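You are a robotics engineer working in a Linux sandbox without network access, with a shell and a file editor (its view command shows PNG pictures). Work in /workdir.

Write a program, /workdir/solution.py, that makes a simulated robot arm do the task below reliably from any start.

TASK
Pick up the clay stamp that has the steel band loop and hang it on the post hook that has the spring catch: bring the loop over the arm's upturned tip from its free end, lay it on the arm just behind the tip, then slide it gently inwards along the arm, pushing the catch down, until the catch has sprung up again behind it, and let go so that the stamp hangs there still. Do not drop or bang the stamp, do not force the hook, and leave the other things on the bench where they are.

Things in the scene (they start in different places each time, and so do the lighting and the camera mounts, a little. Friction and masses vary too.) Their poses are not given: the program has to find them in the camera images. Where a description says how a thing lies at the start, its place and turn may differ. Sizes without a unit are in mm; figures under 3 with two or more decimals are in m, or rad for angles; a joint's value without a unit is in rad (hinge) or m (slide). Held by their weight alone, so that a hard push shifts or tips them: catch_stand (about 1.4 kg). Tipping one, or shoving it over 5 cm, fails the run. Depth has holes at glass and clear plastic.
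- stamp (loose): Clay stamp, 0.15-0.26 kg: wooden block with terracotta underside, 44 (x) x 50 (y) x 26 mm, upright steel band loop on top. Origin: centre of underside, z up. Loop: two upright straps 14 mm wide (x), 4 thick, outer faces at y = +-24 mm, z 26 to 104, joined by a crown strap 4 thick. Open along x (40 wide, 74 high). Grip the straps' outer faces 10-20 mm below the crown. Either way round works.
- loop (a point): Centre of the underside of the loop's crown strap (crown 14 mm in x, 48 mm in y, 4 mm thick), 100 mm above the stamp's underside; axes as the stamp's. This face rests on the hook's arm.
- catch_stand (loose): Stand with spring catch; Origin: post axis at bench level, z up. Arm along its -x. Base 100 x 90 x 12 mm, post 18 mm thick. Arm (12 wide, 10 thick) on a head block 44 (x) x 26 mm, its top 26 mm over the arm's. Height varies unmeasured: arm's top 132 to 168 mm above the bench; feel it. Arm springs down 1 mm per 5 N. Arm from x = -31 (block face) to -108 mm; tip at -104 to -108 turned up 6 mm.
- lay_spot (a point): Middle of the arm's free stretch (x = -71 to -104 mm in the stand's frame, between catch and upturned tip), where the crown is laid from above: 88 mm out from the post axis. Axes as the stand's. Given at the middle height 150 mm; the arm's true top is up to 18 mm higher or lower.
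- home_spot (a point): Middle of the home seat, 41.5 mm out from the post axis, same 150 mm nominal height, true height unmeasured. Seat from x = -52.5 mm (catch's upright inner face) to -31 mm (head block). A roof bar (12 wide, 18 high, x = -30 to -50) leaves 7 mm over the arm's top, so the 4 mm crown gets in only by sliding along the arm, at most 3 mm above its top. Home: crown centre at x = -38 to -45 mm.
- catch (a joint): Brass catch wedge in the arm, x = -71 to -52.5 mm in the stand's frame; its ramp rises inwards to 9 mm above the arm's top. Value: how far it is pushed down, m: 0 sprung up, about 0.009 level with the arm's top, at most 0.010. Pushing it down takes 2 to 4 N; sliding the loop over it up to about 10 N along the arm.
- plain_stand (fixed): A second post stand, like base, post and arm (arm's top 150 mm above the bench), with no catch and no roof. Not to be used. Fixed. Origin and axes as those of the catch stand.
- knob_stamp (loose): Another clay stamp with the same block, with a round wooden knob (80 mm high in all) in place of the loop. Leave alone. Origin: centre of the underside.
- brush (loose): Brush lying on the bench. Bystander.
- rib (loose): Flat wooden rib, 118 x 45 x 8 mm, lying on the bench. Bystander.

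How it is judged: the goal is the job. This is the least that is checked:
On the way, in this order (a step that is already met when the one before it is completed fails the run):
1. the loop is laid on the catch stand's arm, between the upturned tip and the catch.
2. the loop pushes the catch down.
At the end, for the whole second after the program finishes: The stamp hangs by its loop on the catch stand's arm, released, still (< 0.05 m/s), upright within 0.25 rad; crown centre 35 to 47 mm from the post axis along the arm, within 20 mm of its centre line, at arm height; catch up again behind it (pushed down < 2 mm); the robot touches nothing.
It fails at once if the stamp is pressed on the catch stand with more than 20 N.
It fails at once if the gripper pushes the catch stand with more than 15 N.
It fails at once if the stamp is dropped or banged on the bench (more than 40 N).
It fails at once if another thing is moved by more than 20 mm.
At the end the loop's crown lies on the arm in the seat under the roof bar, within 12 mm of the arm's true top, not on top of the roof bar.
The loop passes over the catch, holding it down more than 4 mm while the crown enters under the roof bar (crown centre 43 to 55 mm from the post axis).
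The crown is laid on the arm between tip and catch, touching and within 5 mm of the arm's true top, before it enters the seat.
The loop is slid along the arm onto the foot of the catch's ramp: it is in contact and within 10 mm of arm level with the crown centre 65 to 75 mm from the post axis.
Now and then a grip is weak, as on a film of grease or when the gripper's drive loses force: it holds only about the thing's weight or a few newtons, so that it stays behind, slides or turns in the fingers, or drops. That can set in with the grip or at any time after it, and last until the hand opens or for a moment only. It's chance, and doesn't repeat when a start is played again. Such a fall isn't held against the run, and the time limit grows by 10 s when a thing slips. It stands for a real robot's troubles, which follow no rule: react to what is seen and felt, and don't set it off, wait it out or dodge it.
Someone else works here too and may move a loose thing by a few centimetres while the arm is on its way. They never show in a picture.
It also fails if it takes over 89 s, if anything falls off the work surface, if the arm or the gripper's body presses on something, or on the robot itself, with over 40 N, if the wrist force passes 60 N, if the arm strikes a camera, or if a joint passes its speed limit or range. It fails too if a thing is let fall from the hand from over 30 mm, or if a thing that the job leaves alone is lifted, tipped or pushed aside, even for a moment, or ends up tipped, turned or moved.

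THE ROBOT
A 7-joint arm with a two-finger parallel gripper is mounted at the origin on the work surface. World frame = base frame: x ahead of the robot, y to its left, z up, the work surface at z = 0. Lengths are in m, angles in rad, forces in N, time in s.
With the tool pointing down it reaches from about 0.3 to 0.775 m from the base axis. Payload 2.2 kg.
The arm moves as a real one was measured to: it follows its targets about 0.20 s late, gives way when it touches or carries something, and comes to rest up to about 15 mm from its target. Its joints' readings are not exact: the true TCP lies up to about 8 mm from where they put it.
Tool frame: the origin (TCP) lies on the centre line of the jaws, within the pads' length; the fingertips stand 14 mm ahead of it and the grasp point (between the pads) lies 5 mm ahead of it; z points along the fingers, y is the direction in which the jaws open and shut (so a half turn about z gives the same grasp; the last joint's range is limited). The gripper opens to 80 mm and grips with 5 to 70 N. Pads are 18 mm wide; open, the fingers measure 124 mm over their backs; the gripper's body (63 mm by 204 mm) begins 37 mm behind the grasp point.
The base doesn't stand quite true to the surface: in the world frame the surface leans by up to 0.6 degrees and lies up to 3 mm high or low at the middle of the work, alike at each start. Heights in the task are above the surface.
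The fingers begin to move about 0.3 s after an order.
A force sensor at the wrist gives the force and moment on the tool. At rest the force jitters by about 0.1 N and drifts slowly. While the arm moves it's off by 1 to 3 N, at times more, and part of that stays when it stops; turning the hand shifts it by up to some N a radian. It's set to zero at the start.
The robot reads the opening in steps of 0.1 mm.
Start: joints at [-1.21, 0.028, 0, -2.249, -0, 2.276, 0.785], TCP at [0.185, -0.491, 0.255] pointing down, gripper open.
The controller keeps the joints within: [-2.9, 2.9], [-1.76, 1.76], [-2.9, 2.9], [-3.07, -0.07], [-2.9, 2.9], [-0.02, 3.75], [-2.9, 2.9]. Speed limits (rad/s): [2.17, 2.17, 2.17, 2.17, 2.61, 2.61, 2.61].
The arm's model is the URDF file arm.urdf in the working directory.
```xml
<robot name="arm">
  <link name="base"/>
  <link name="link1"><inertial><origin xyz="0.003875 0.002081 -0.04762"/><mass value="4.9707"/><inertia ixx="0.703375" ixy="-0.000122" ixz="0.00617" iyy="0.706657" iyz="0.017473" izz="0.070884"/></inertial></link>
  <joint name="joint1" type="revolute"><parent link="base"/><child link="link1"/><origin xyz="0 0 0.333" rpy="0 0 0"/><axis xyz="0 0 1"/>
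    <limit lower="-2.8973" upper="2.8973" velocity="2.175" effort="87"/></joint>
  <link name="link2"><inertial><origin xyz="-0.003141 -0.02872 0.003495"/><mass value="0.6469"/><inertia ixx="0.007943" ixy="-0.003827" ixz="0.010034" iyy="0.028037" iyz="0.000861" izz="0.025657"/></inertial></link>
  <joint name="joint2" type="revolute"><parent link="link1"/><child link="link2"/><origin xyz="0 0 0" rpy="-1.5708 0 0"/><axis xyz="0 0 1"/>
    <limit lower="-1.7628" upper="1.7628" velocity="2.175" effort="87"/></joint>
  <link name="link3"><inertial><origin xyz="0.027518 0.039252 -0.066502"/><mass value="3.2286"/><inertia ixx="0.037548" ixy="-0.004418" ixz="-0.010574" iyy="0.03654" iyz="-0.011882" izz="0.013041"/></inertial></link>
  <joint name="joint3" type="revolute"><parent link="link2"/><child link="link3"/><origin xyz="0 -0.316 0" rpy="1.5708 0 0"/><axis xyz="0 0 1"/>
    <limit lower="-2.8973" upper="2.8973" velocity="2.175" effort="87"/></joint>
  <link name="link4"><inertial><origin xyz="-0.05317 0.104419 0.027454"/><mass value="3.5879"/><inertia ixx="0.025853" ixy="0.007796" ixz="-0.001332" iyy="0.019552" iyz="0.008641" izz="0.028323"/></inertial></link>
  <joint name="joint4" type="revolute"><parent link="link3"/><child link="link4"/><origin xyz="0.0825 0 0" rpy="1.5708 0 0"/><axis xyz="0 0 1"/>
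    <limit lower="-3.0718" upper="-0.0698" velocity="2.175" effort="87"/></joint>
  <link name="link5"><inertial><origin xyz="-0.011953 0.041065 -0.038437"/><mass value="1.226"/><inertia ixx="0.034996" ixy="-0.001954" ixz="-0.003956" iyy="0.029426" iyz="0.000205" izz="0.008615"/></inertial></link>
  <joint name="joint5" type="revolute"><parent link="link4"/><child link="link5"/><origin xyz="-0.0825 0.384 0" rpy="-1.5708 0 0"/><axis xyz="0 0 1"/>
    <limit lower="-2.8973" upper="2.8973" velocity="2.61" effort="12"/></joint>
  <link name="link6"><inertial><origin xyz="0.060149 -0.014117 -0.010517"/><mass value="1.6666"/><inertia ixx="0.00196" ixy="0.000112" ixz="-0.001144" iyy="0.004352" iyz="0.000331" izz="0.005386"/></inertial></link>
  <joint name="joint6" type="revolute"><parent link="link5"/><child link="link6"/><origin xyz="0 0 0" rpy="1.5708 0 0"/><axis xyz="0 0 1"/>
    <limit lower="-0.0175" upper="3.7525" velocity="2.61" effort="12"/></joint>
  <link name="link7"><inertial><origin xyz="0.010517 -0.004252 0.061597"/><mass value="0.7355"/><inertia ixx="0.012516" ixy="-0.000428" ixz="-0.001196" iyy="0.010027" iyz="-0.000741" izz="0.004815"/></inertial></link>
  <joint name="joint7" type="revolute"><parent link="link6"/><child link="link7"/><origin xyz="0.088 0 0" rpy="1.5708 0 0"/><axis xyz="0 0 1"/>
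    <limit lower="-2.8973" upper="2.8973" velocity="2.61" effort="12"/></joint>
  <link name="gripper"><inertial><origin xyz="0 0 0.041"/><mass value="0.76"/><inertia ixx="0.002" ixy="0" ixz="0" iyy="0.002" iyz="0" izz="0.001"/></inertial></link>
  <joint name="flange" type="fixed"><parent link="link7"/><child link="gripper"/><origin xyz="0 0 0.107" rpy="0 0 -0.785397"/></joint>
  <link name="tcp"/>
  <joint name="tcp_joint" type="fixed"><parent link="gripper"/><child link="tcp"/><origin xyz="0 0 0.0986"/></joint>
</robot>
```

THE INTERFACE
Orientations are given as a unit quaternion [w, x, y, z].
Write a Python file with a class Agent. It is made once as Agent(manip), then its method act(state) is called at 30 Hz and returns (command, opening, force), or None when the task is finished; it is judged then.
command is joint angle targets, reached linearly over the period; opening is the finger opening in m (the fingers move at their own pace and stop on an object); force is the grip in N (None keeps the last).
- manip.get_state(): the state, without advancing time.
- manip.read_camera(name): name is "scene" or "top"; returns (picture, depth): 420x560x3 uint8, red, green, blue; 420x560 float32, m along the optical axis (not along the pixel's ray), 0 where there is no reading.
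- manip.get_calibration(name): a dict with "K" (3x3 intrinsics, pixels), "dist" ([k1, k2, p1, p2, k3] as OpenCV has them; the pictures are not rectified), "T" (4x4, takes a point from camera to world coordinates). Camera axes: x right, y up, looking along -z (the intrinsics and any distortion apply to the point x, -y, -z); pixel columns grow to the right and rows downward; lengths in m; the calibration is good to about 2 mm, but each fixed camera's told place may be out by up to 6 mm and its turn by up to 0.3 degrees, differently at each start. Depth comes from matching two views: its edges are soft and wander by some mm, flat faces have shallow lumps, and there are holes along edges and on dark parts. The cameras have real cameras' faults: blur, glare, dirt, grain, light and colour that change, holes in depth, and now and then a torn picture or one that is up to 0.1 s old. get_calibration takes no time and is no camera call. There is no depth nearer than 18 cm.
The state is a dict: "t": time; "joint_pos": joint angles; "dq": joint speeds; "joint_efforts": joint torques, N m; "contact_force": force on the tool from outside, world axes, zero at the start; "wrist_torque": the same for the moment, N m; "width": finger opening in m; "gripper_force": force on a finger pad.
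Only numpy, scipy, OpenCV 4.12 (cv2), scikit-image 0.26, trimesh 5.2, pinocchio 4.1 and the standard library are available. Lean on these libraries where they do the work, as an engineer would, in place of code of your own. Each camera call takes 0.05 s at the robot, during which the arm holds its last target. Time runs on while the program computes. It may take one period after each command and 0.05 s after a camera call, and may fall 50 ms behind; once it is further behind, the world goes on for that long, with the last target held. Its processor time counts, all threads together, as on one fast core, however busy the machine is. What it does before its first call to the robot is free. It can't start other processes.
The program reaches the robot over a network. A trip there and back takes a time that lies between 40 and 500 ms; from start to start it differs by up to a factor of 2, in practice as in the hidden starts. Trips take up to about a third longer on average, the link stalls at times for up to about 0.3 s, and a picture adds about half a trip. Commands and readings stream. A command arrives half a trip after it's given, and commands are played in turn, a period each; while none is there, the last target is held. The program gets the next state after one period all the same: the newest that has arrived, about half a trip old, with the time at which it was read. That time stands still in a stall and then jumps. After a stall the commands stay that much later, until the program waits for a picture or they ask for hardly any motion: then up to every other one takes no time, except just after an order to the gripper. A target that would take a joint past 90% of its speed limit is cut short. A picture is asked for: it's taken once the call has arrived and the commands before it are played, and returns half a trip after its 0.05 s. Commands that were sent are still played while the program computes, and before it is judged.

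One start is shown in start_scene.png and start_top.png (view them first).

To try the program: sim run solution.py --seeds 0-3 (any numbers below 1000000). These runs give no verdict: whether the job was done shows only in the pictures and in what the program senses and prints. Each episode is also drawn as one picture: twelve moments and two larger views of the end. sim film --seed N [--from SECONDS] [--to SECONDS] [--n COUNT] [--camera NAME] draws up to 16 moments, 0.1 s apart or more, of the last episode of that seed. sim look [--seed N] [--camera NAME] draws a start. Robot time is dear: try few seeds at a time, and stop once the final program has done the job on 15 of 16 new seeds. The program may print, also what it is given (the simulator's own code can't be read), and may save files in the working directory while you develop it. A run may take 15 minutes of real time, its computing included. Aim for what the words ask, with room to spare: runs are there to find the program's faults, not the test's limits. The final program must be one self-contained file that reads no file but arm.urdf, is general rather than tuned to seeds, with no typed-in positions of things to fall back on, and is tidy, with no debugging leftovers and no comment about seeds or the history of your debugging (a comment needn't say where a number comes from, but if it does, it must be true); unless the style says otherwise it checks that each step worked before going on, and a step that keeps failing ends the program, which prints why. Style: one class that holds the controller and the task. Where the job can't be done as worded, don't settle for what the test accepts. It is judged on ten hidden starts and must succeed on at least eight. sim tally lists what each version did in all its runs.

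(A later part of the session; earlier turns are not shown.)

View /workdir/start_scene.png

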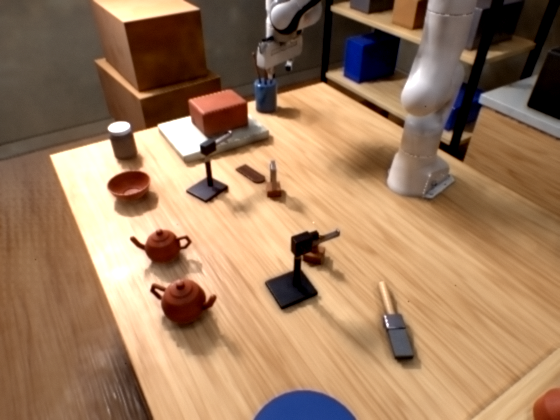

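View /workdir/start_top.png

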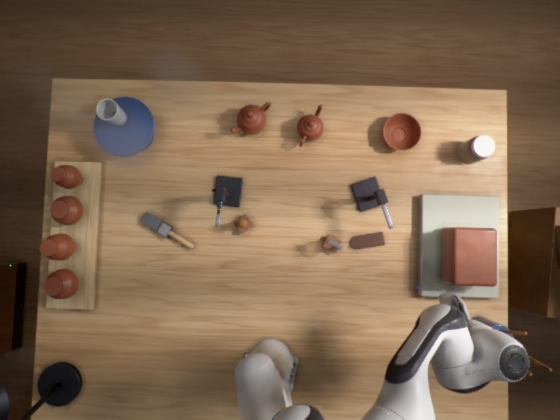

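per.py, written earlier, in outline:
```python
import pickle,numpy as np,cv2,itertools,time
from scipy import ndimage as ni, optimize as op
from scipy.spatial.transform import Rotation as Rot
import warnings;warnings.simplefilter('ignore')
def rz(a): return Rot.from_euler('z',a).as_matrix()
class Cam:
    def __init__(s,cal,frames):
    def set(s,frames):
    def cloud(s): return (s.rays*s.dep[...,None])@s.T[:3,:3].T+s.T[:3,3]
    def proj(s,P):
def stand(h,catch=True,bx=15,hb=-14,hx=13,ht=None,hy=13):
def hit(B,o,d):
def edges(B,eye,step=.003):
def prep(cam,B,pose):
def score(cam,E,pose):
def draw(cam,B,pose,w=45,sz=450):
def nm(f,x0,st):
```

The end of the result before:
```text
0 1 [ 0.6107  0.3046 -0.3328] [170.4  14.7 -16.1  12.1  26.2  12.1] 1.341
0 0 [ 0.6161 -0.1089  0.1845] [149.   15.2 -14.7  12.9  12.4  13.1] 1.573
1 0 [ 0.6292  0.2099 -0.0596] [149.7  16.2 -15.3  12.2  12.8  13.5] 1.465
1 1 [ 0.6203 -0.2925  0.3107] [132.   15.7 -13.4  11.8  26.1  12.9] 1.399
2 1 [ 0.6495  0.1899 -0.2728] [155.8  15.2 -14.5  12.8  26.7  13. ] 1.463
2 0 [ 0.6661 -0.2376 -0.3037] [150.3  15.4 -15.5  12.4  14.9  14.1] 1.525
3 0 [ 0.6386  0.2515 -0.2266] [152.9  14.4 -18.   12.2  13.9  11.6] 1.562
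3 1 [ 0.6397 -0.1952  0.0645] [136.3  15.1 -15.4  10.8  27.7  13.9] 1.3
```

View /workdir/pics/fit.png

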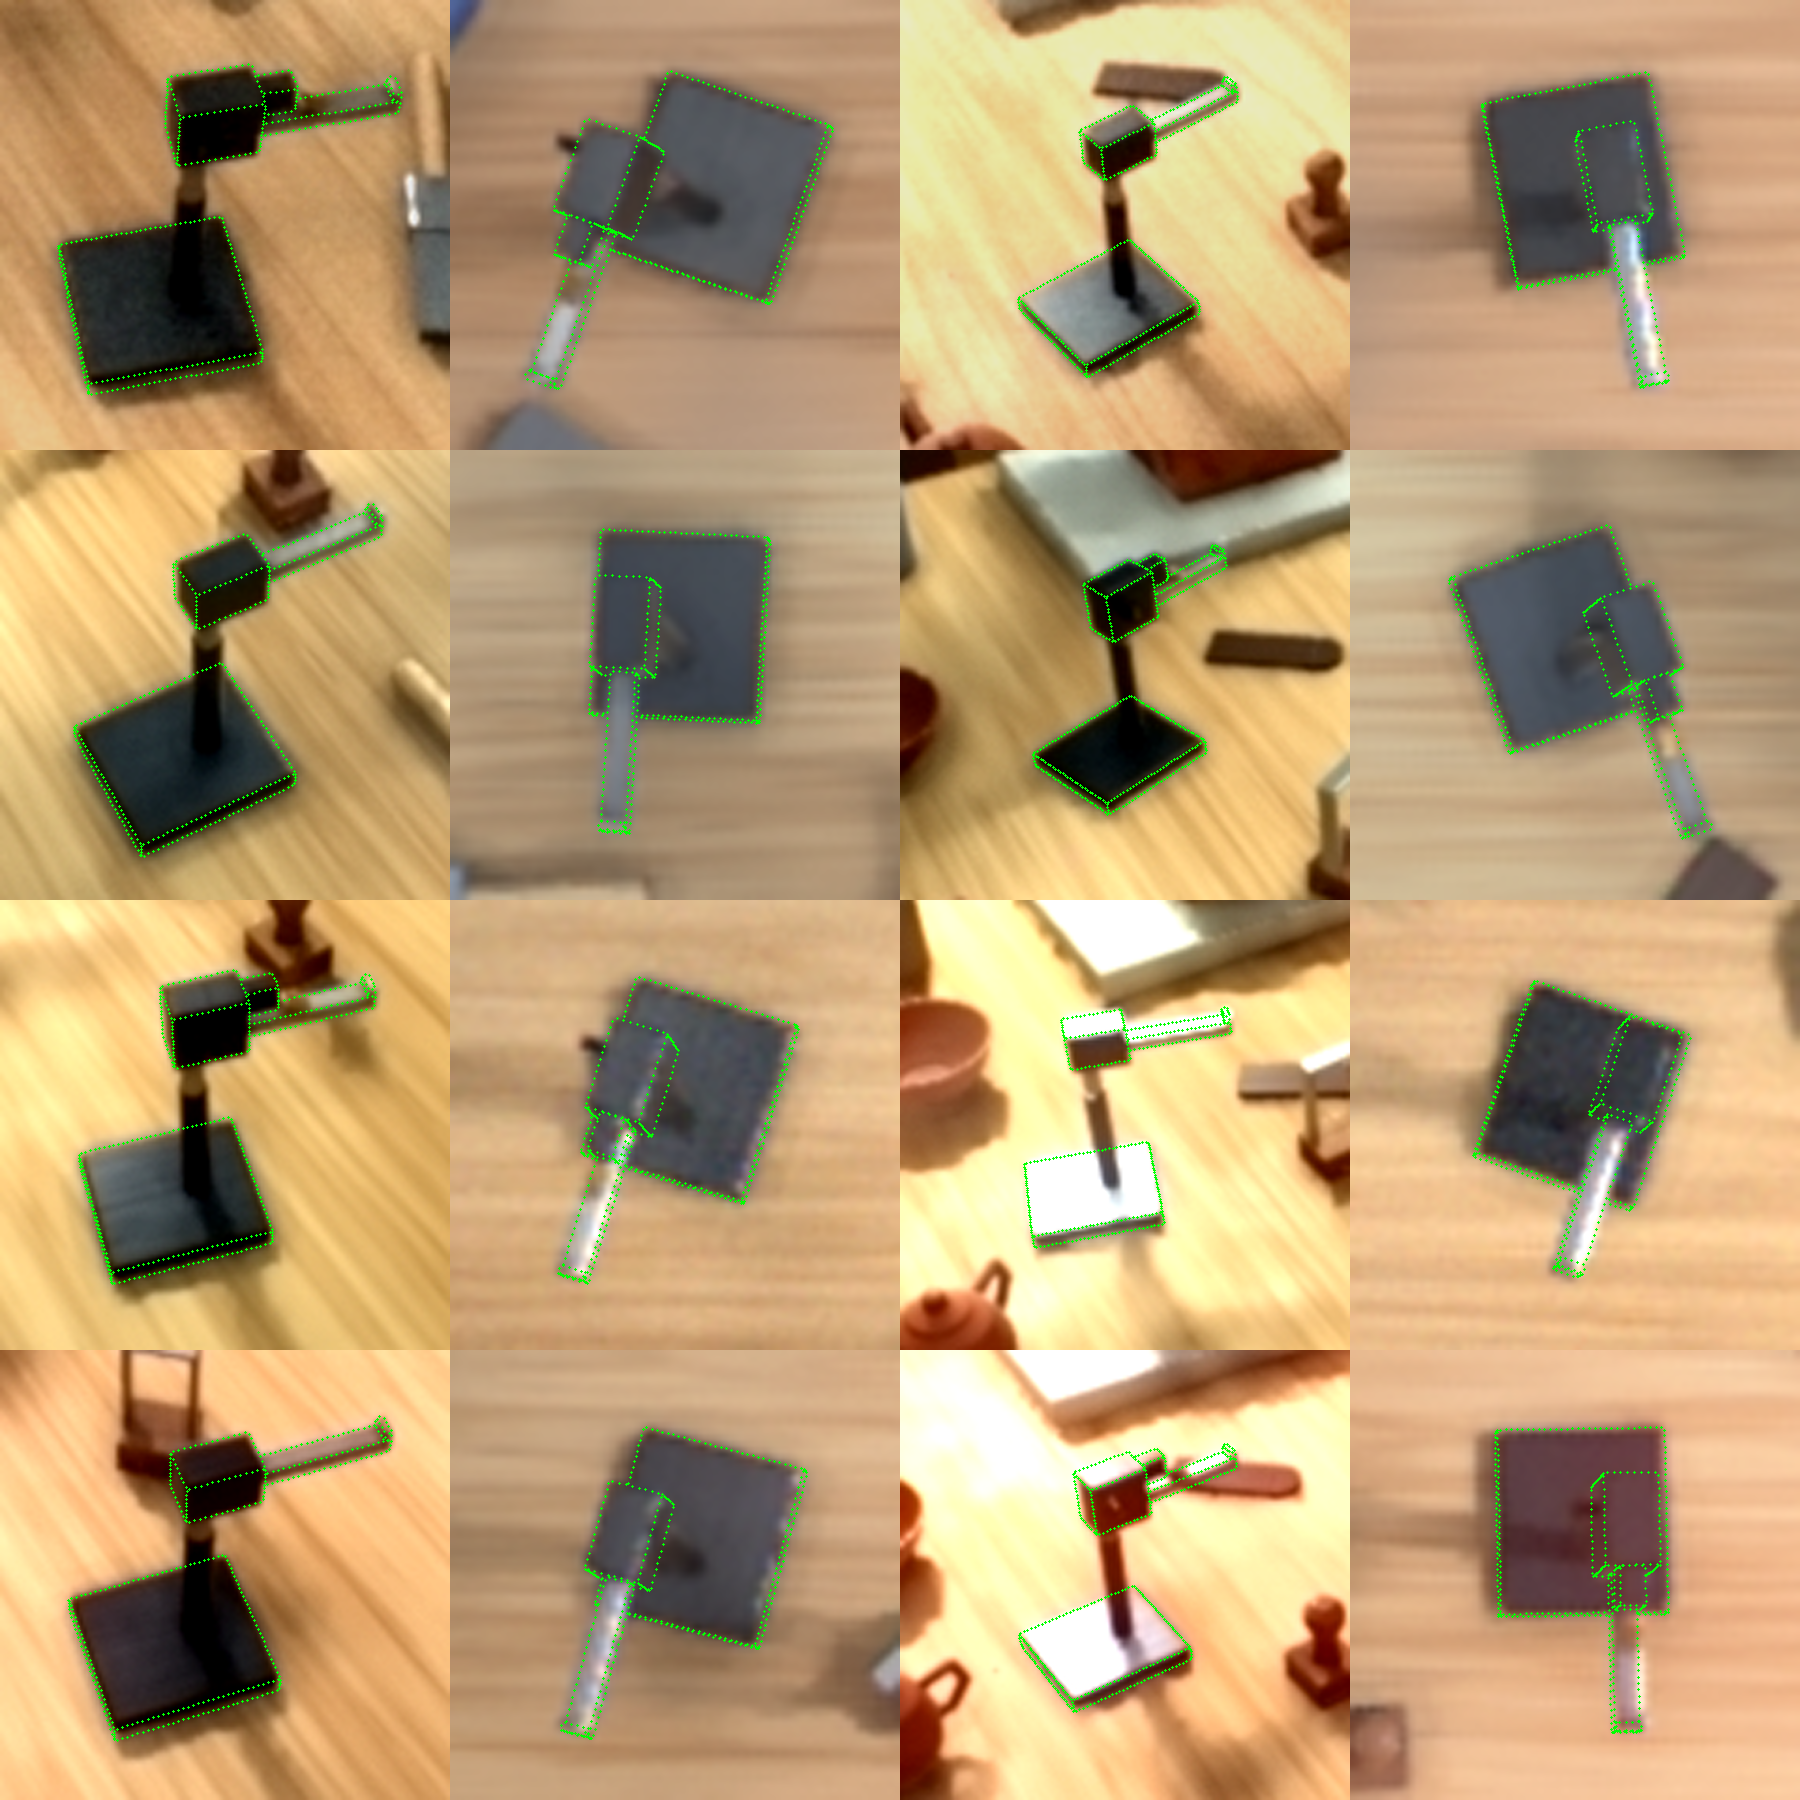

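```bash
cd /workdir; cat > exp1.py <<'E'
import numpy as np, pickle, pinocchio as pin
def Rd(a):
    c,s=np.cos(a),np.sin(a);return np.array([[c,s,0],[s,-c,0],[0,0,-1.]])
class Agent:
    def __init__(s,m):
        s.m=m;s.M=pin.buildModelFromUrdf('arm.urdf');s.D=s.M.createData();s.f=s.M.getFrameId('tcp')
        s.g=s.run();s.log=[];s.pics=[];s.w=.08;s.F=40;s.tag=''
    def fk(s,q):
        pin.framesForwardKinematics(s.M,s.D,q);return s.D.oMf[s.f].copy()
    def ik(s,p,a,q):
        q=q.copy()
        for i in range(4):
            T=s.fk(q);J=pin.computeFrameJacobian(s.M,s.D,q,s.f,pin.LOCAL_WORLD_ALIGNED)
            e=np.r_[p-T.translation,pin.log3(Rd(a)@T.rotation.T)]
            q+=np.linalg.solve(np.vstack([J,np.eye(7)[2]]),np.r_[e,-q[2]])
        return q
    def act(s,st):
        s.st=st
        try: next(s.g)
        except StopIteration:
            pickle.dump((s.log,s.pics,{n:s.m.get_calibration(n) for n in('scene','top')}),open('data/exp1.pkl','wb'));return None
        s.q=s.ik(s.p,s.a,s.q);T=s.fk(st['joint_pos'])
        s.log.append(dict(st,qc=s.q.copy(),pc=s.p.copy(),p=T.translation.copy(),R=T.rotation.copy(),a=s.a,tag=s.tag))
        return s.q,s.w,s.F
    def go(s,p,a,T,lin=False):
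        p0,a0=s.p.copy(),s.a;n=int(T*30)
        for i in range(1,n+1):
            u=i/n
            if not lin:u=u**3*(10-15*u+6*u*u)
            s.p=p0+(np.array(p)-p0)*u;s.a=a0+(a-a0)*u;yield
    def wait(s,T):
        for i in range(int(T*30)):yield
    def pic(s):
        s.pics.append((s.st,{n:[s.m.read_camera(n) for i in range(2)] for n in('scene','top')}))
    def run(s):
        s.q=s.st['joint_pos'].copy();T=s.fk(s.q);s.p=T.translation.copy();s.a=np.arctan2(T.rotation[1,0],T.rotation[0,0]);print(s.a)
        c=np.array([.455,.09,0]);a=-np.pi/2
        yield from s.go([.4,-.25,.3],a,1.5)
        yield from s.go(c+[0,0,.26],a,1.5)
        yield from s.go(c+[0,0,.15],a,1.2)
        yield from s.wait(1.5);s.pic()
        s.w=0;yield from s.wait(1.5);s.pic()
        for d in np.eye(3):
            yield from s.go(c+[0,0,.15]+d*.02,a,2,True);yield from s.wait(.6)
            yield from s.go(c+[0,0,.15],a,2,True);yield from s.wait(.6)
        yield from s.go(c+[0,0,.135],a,.7);yield from s.wait(1)
        f0=s.st['contact_force'].copy()
        while s.st['contact_force'][2]-f0[2]<9 and s.p[2]>.085:
            s.p[2]-=.008/30;yield
        yield from s.wait(1);s.pic()
        zc=s.fk(s.st['joint_pos']).translation[2];print('zc',zc)
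        yield from s.go(c+[0,0,.135],a,3,True)
        s.w=.08;yield from s.wait(1.2)
        yield from s.go(c+[0,0,zc-.018],a,1.5)
        yield from s.wait(.7);s.pic()
        s.w=0.;yield from s.wait(1.5);s.pic()
        yield from s.go(c+[0,0,.2],a,1.5);yield from s.wait(1.);s.pic()
        yield from s.go([.47,.355,.2],-.333,2.5);yield from s.wait(1.5);s.pic()
        yield from s.go([.45,.355,.2],-.333,2,True);yield from s.wait(.6)
        yield from s.go([.47,.355,.2],-.333,2,True);yield from s.wait(.6)
        yield from s.go([.47,.355,.18],-.333,2,True);yield from s.wait(.6)
        yield from s.go([.47,.355,.2],-.333,2,True);yield from s.wait(.6)
E
sim run exp1.py --seeds 0
cat > pl.py <<'E'
import pickle,numpy as np,cv2,sys
def plot(t,rows,fn,W=1800,H=230):
    out=[]
    for name,Y in rows:
        Y=np.asarray(Y).reshape(len(t),-1);im=np.full((H,W,3),255,np.uint8);lo,hi=np.nanmin(Y),np.nanmax(Y);pad=(hi-lo)*.05+1e-9;lo-=pad;hi+=pad
        X=lambda x:(60+(x-t[0])/(t[-1]-t[0])*(W-70));Z=lambda y:(H-1)*(hi-y)/(hi-lo)
        st=10**np.floor(np.log10((hi-lo)/2));st*=2 if (hi-lo)/st>10 else 1
        for y in np.arange(np.ceil(lo/st)*st,hi,st):
            cv2.line(im,(60,int(Z(y))),(W,int(Z(y))),(220,220,220));cv2.putText(im,f'{y:.3g}' if abs(y)>1e-9 else '0',(2,int(Z(y))+4),0,.4,(0,0,0))
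        for x in np.arange(np.ceil(t[0]),t[-1],2 if t[-1]-t[0]>30 else 1):
            cv2.line(im,(int(X(x)),0),(int(X(x)),H),(220,220,220));cv2.putText(im,f'{x:.0f}',(int(X(x)),H-3),0,.4,(0,0,0))
        for y,c in zip(Y.T,[(0,0,255),(0,160,0),(255,0,0),(0,0,0),(200,0,200),(0,170,220),(200,200,0)]):
            cv2.polylines(im,[(np.c_[X(t),Z(np.nan_to_num(y))]*16).astype(np.int32)],False,c,1,cv2.LINE_AA,4)
        cv2.putText(im,name,(70,14),0,.5,(0,0,0));im[-1]=0;out.append(im)
    cv2.imwrite(fn,np.vstack(out))
if __name__=='__main__':
    L=pickle.load(open('data/exp1.pkl','rb'))[0];g=lambda k:np.array([l[k] for l in L]);t=g('t')
    c=lambda x,a:np.clip(x,-a,a)
    plot(t,[('pc',g('pc')),('p-pc mm',c(g('p')-g('pc'),.015)*1e3),('q-qc mrad',c(g('joint_pos')-g('qc'),.03)*1e3),('F',g('contact_force')),('M',g('wrist_torque')),('w',np.c_[g('width')*1e3,g('gripper_force')]),('z',np.clip(np.c_[g('p')[:,2],g('pc')[:,2]],.09,.175))],'pics/p.png')
E
python pl.py
```

View /workdir/pics/p.png

```text
seed 0: ran (62.33 s, 0.12 s of it while the program computed)
  peaks (forces smoothed over 0.04 s; joint_speed as a share of its limit): {'wrist_N': 13.17, 'joint_speed': 0.49}
  printed:
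    -1.210005108297825
    zc 0.11963923303166013
seed 0 drawn, picture: /workdir/pics/film_5_0.png
1 run
```

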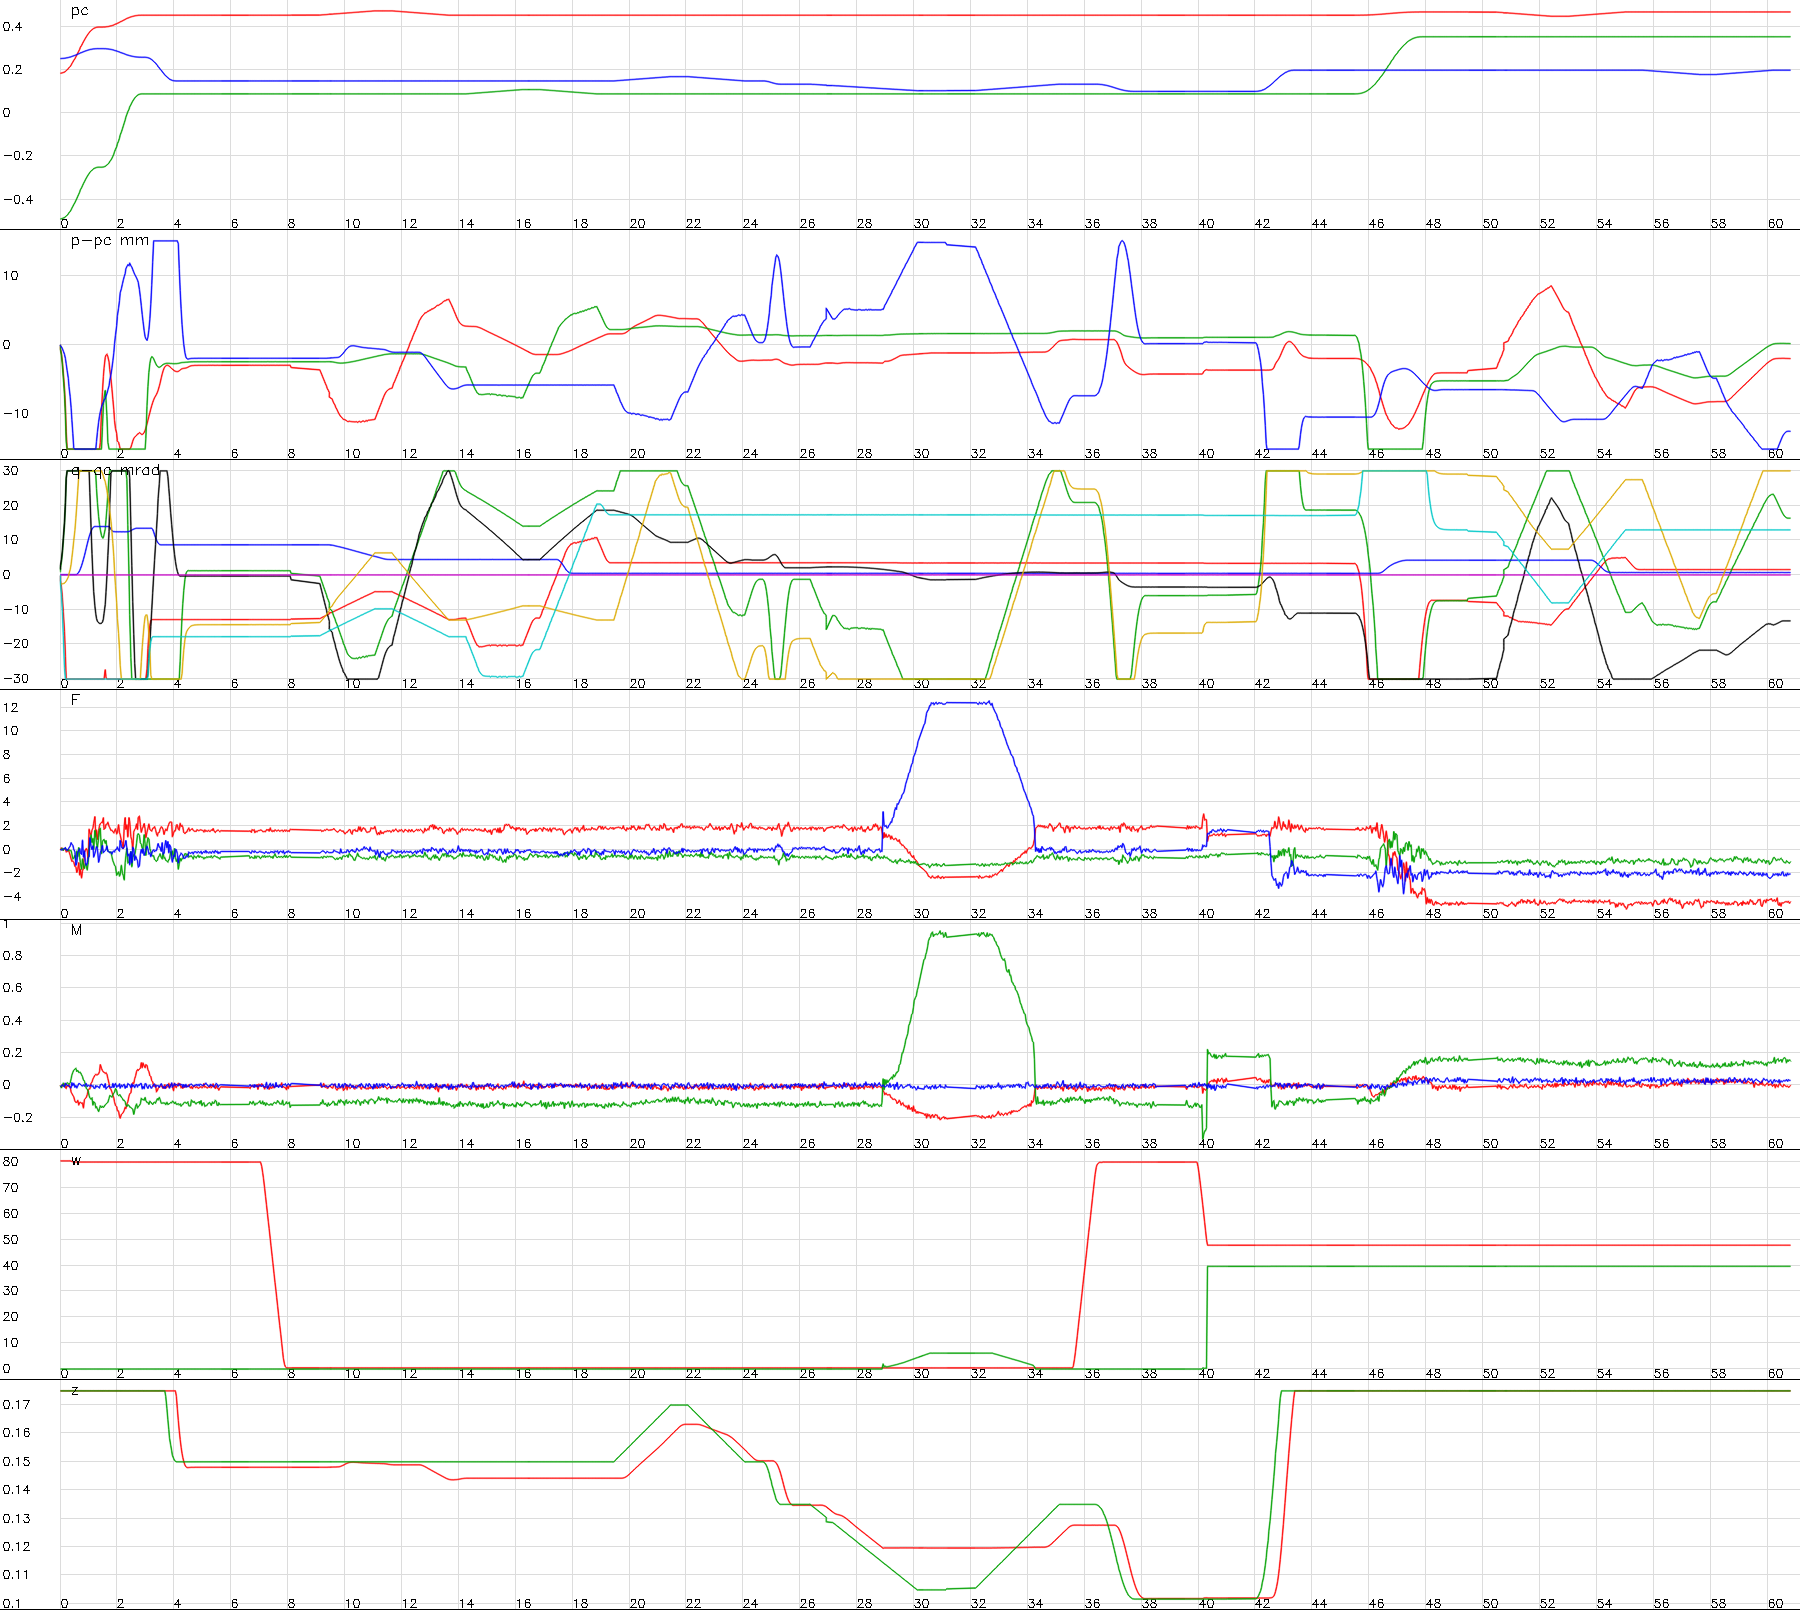

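```bash
cd /workdir; cat > id.py <<'E'
from pl import *
from per import *
import pinocchio as pin
L,pics,cal=pickle.load(open('data/exp1.pkl','rb'));g=lambda k:np.array([l[k] for l in L]);t=g('t')
q,qc,dq=g('joint_pos'),g('qc'),g('dq')
M=pin.buildModelFromUrdf('arm.urdf');D=M.createData()
tau=g('joint_efforts')-np.array([pin.computeGeneralizedGravity(M,D,x).copy() for x in q])
k=np.arange(len(t));i0=0
plot(k/30,[(f'j{j+1} q,qc rel mrad',np.clip(np.c_[q[:,j]-q[200,j],qc[:,j]-q[200,j]],-.2,.2)*1e3) for j in range(7)],'pics/p.png')
plot(k/30,[(f'j{j+1} qc(-4)-q mrad, tau*10, dq*100',np.clip(np.c_[(np.roll(qc[:,j],4)-q[:,j])*1e3,tau[:,j]*10,dq[:,j]*100],-70,70)) for j in range(7)],'pics/p2.png')
print(np.diff(t)[:100].round(3))
ims=[]
for st,fr in pics:
    cam=Cam(cal['scene'],fr['scene']);pin.framesForwardKinematics(M,D,st['joint_pos']);T=D.oMf[M.getFrameId('tcp')]
    uv=cam.proj(T.translation)[0];c=uv.astype(int)
    im=cv2.resize(np.clip(cv2.getRectSubPix(cam.im,(120,120),(c[0]-.5,c[1]-.5))[...,::-1],0,255).astype(np.uint8),(600,600),interpolation=cv2.INTER_CUBIC)
    cv2.circle(im,tuple(((uv-c+60.5)*5).astype(int).tolist()),3,(0,255,0),-1);ims.append(im)
    h=cam.cloud()[c[1]-60:c[1]+60,c[0]-60:c[0]+60,2]
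hh=cv2.applyColorMap(np.clip(np.nan_to_num(h)/.3*255,0,255).astype(np.uint8),cv2.COLORMAP_TURBO);hh[np.isnan(h)]=0
ims+=[cv2.resize(hh,(600,600),interpolation=0),cv2.resize(pics[-1][1]['top'][0][0][100:340,80:320,::-1],(600,600))]
cv2.imwrite('pics/h.png',np.vstack([np.hstack(ims[i:i+3]) for i in(0,3,6)]))
E
python id.py
```

View /workdir/pics/p2.png

View /workdir/pics/h.png

```text
[0.    0.    0.033 0.033 0.033 0.042 0.033 0.025 0.033 0.042 0.025 0.042
 0.033 0.025 0.033 0.033 0.042 0.033 0.033 0.033 0.033 0.033 0.025 0.042
 0.033 0.033 0.033 0.033 0.033 0.033 0.033 0.033 0.025 0.042 0.033 0.033
 0.025 0.042 0.033 0.025 0.033 0.042 0.033 0.025 0.042 0.033 0.033 0.025
 0.042 0.025 0.033 0.033 0.042 0.025 0.042 0.033 0.033 0.033 0.025 0.033
 0.042 0.025 0.042 0.033 0.025 0.042 0.033 0.033 0.033 0.033 0.025 0.033
 0.033 0.042 0.025 0.042 0.033 0.033 0.033 0.033 0.033 0.033 0.033 0.025
 0.042 0.033 0.033 0.033 0.025 0.042 0.033 0.025 0.042 0.033 0.033 0.033
 0.033 0.033 0.033 0.033]
```

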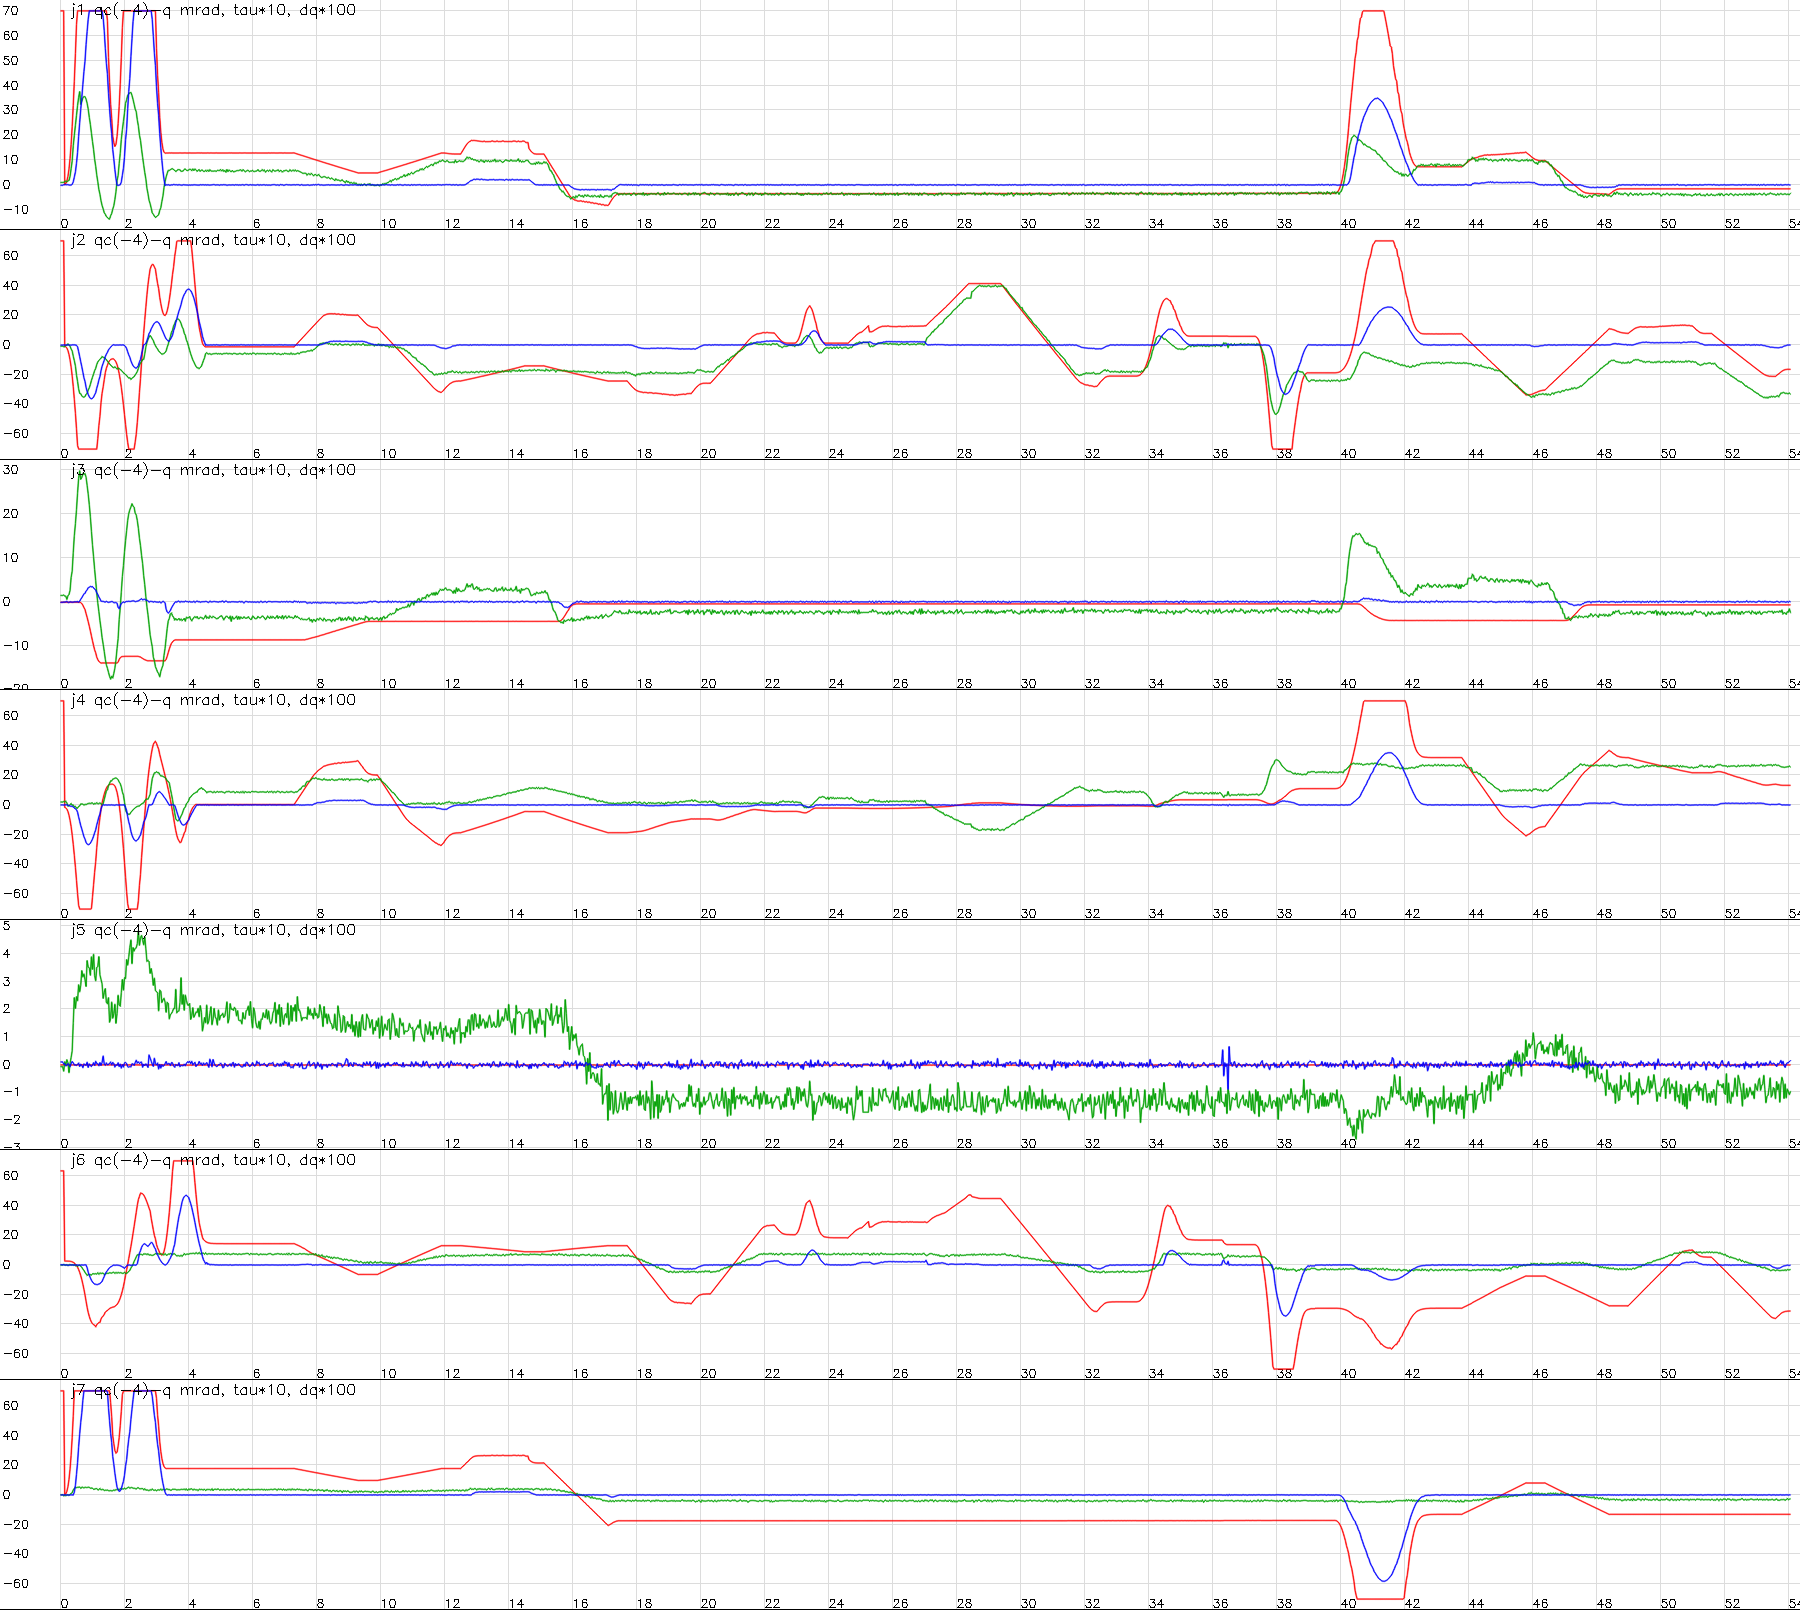

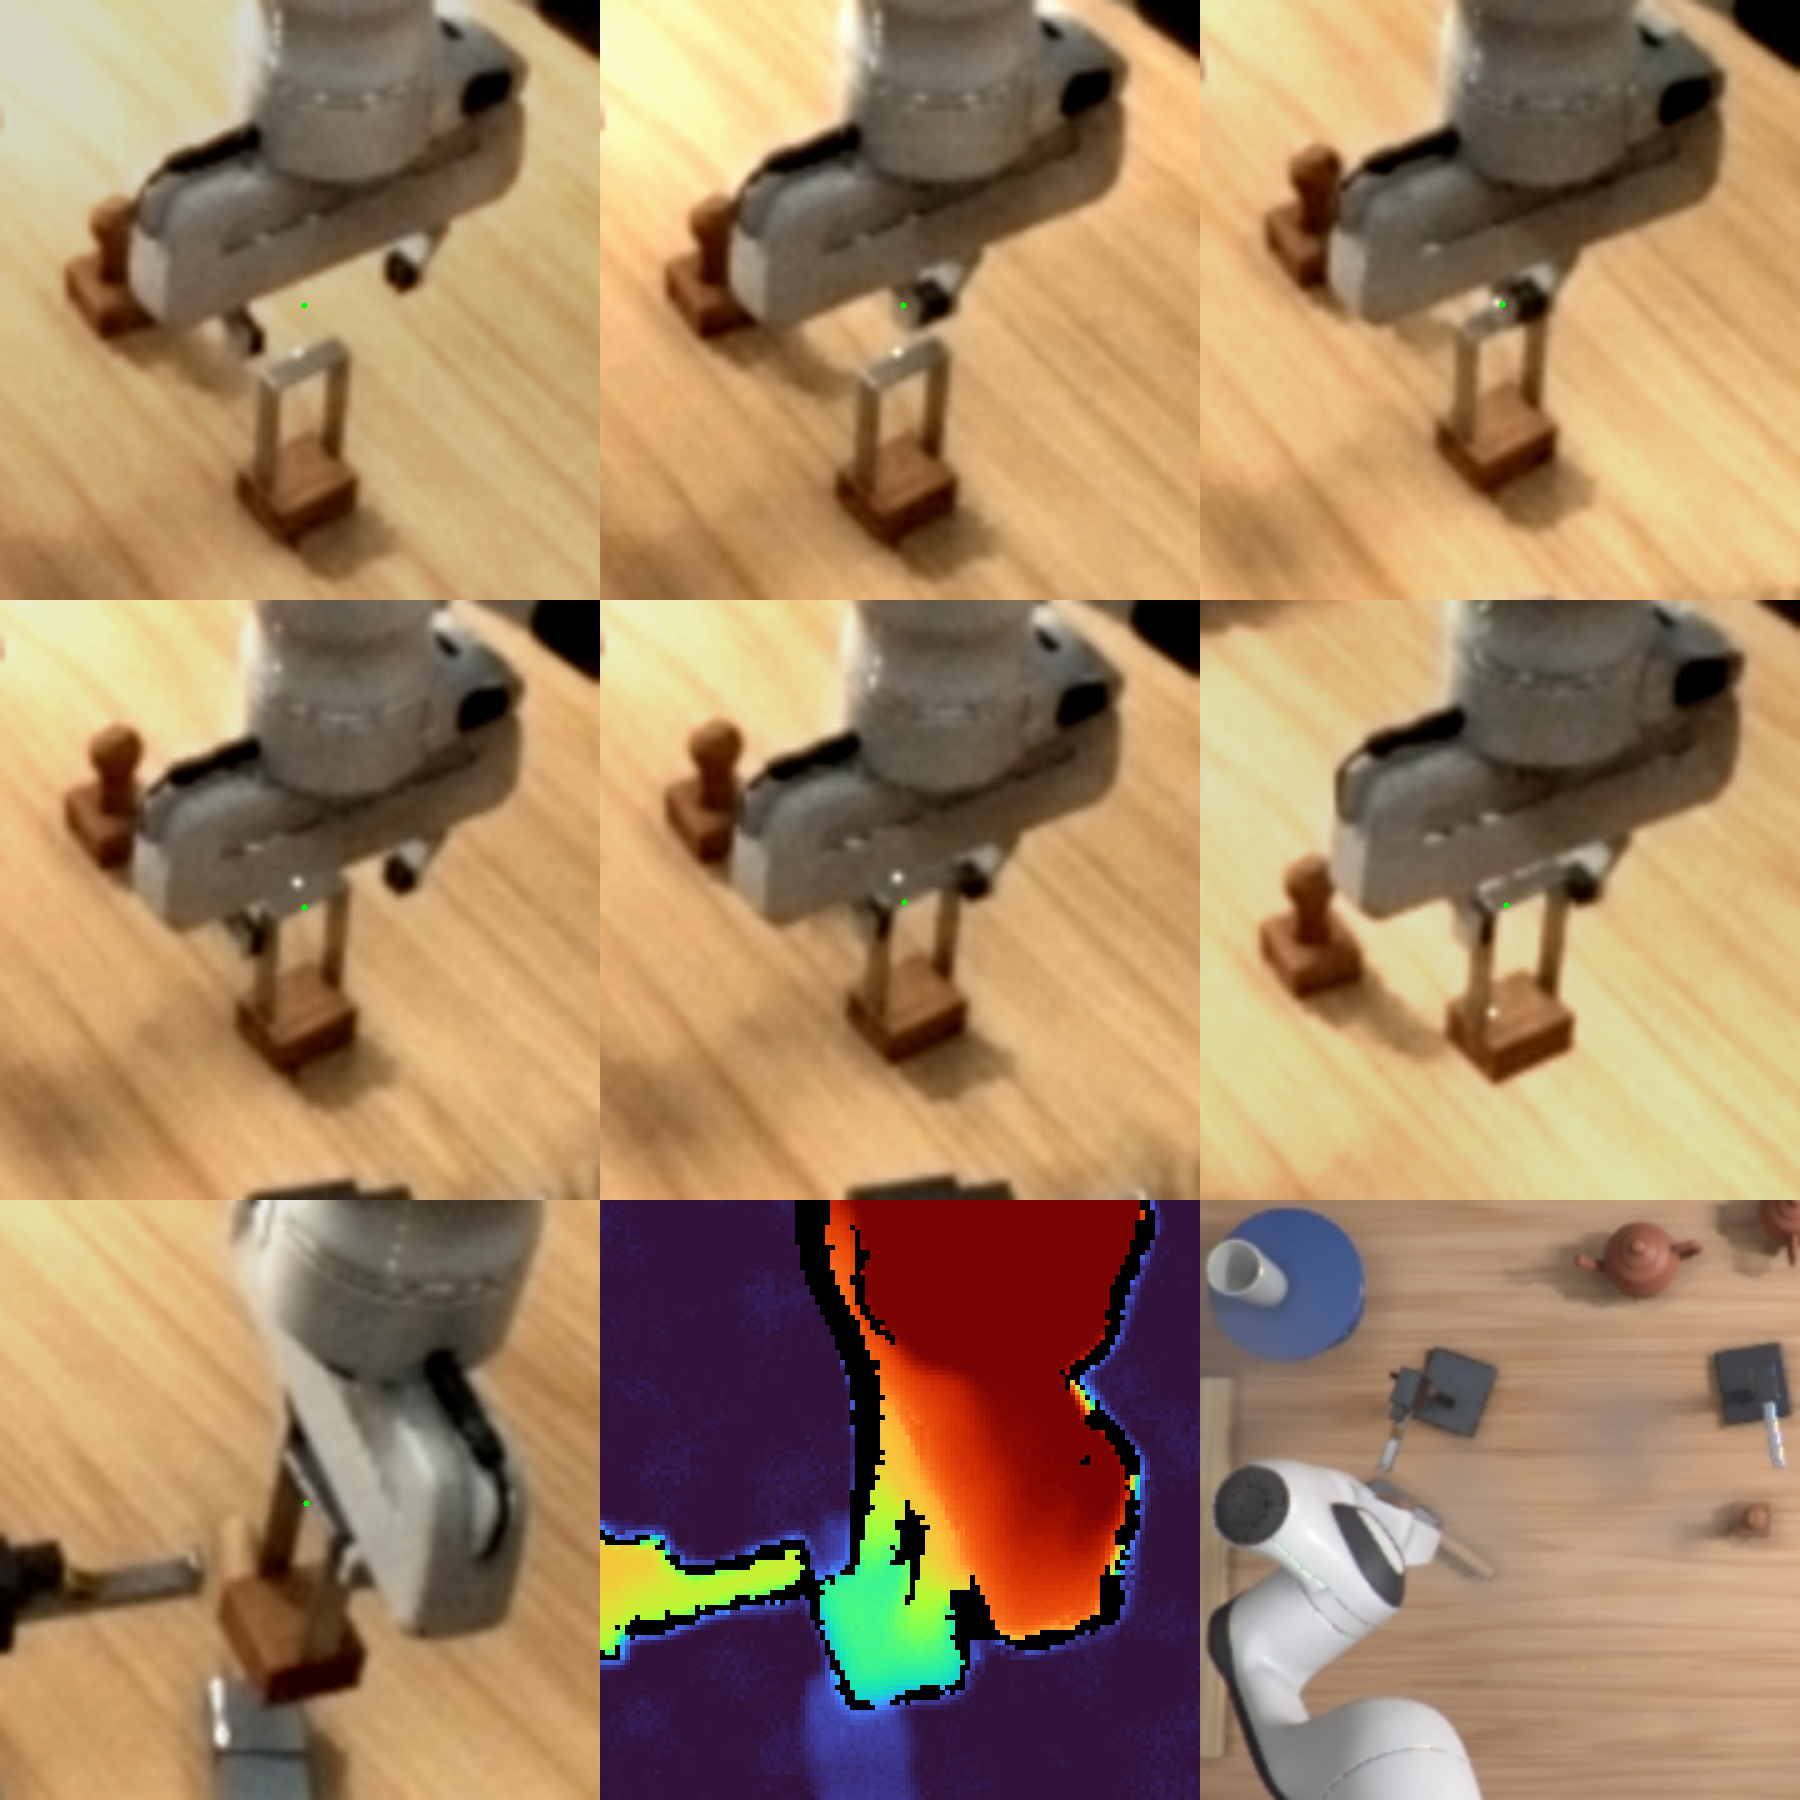

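```bash
cd /workdir; cat > id2.py <<'E'
from pl import *
import pinocchio as pin
from scipy import optimize as op
np.set_printoptions(suppress=True,precision=3,linewidth=150)
L,pics,cal=pickle.load(open('data/exp1.pkl','rb'));g=lambda k:np.array([l[k] for l in L]);t=g('t')
q,qc,dq=g('joint_pos'),g('qc'),g('dq')
M=pin.buildModelFromUrdf('arm.urdf');D=M.createData()
tau=g('joint_efforts')-np.array([pin.computeGeneralizedGravity(M,D,x).copy() for x in q])
for fr in('tcp','gripper'):
  J=np.array([pin.computeFrameJacobian(M,D,x,M.getFrameId(fr),pin.LOCAL_WORLD_ALIGNED).copy() for x in q])
  for lag in(3,4,5,6):
    e=np.roll(qc,lag,0)-q;k=(abs(dq).max(1)<.05)&(np.arange(len(t))>20)
    def cols(e):
        return [np.eye(7)[j]*e[:,j:j+1] for j in range(7)]+[np.einsum('nij,nik,nk->nj',J[:,s],J[:,s],e) for s in(slice(0,3),slice(3,6))]
    A=np.stack(cols(e)+cols(-dq)+[np.ones_like(e)*np.eye(7)[j] for j in range(7)],-1)
    x=np.linalg.lstsq(A[k].reshape(-1,A.shape[-1]),tau[k].ravel(),rcond=None)[0]
    print(fr,lag,x[:9],x[9:18],x[18:],(A@x-tau)[k].std(0))
    if fr=='gripper' and lag==4: T=(A@x)-x[18:]
free=(np.arange(len(t))<37*30)&(abs(g('contact_force')[:,2])<1)
for nm,m in(('empty',free),('held',np.arange(len(t))>39*30)):
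  for j in range(7):
    a=m&(dq[:,j]>.006)&(abs(dq).max(1)<.06);b=m&(dq[:,j]<-.006)&(abs(dq).max(1)<.06)
    if a.any() and b.any():print(nm,j+1,a.sum(),b.sum(),'fric',(np.median(T[a,j])-np.median(T[b,j]))/2,'bias',(np.median(T[a,j])+np.median(T[b,j]))/2)
E
python id2.py
```

```text
tcp 3 [ 22.968  36.953  72.231  24.244 798.24   25.804  18.443 320.502   3.583] [ -0.362  13.515 -12.111  10.632   5.291   8.932   8.434  74.908  -4.352] [-0.033 -0.052  0.045  0.149 -0.014  0.018 -0.033] [0.169 0.316 0.12  0.24  0.088 0.121 0.051]
tcp 4 [ 28.463  37.615  69.094  24.04  623.078  26.019  17.429 331.382   5.087] [ 3.097 12.741 -7.428 11.379  4.447  8.765  6.75  65.171 -3.388] [-0.046 -0.015  0.031  0.111 -0.008 -0.002 -0.032] [0.123 0.244 0.088 0.201 0.073 0.116 0.042]
tcp 5 [ 32.396  38.118  66.078  23.849 487.931  26.114  16.543 338.848   6.31 ] [ 4.959 11.717 -3.569 11.773  3.656  8.342  5.212 53.881 -2.424] [-0.056  0.011  0.019  0.083 -0.004 -0.018 -0.031] [0.084 0.181 0.063 0.17  0.062 0.113 0.035]
tcp 6 [ 34.894  38.449  63.407  23.661 388.795  26.129  15.825 343.568   7.251] [ 5.491 10.479 -0.594 11.827  2.932  7.734  3.863 41.67  -1.513] [-0.063  0.027  0.008  0.064 -0.    -0.029 -0.03 ] [0.06  0.133 0.049 0.15  0.054 0.113 0.032]
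gripper 3 [  24.627   29.584   61.959   25.833 2344.429   25.249   14.573  349.419    8.839] [ -0.994  11.545 -14.357   7.276   3.58    5.536   7.174  90.318  -2.909] [-0.069 -0.067 -0.011  0.211  0.03   0.05  -0.028] [0.183 0.306 0.134 0.2   0.062 0.076 0.045]
gripper 4 [  30.875   29.814   58.027   25.509 2007.438   25.378   13.274  362.096   10.688] [ 3.025 10.856 -8.809  7.501  2.558  5.232  5.554 79.972 -1.992] [-0.084 -0.029 -0.028  0.173  0.034  0.029 -0.026] [0.133 0.232 0.095 0.151 0.048 0.058 0.037]
gripper 5 [  35.391   30.041   54.421   25.229 1733.582   25.399   12.195  370.581   12.145] [ 5.338 10.047 -4.074  7.45   1.676  4.7    4.123 67.523 -1.112] [-0.095 -0.003 -0.043  0.146  0.037  0.014 -0.025] [0.09  0.168 0.063 0.109 0.038 0.045 0.032]
gripper 6 [  38.293   30.224   51.361   24.979 1525.168   25.356   11.362  375.692   13.223] [ 6.209  9.122 -0.262  7.137  0.951  4.01   2.908 53.778 -0.316] [-0.103  0.014 -0.056  0.127  0.039  0.003 -0.024] [0.063 0.119 0.043 0.077 0.032 0.037 0.029]
empty 1 66 44 fric 0.7288797719071585 bias 0.26916086001940925
empty 2 169 109 fric 0.9577524287000388 bias -0.8848568606064978
empty 4 57 88 fric 0.8448450422082635 bias 0.7826185663936923
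empty 6 119 46 fric 0.5978198690422631 bias 0.13437271406861295
empty 7 65 8 fric 0.34776892368389967 bias 0.03312611137946955
held 1 58 29 fric 0.7446446323243917 bias 0.45052129392326223
held 2 75 28 fric 1.0450278794187642 bias -2.143127176820259
held 4 84 36 fric 0.8748876655204088 bias 1.5879693841495666
held 6 19 18 fric 0.5609868941779568 bias 0.22334899362217098
```

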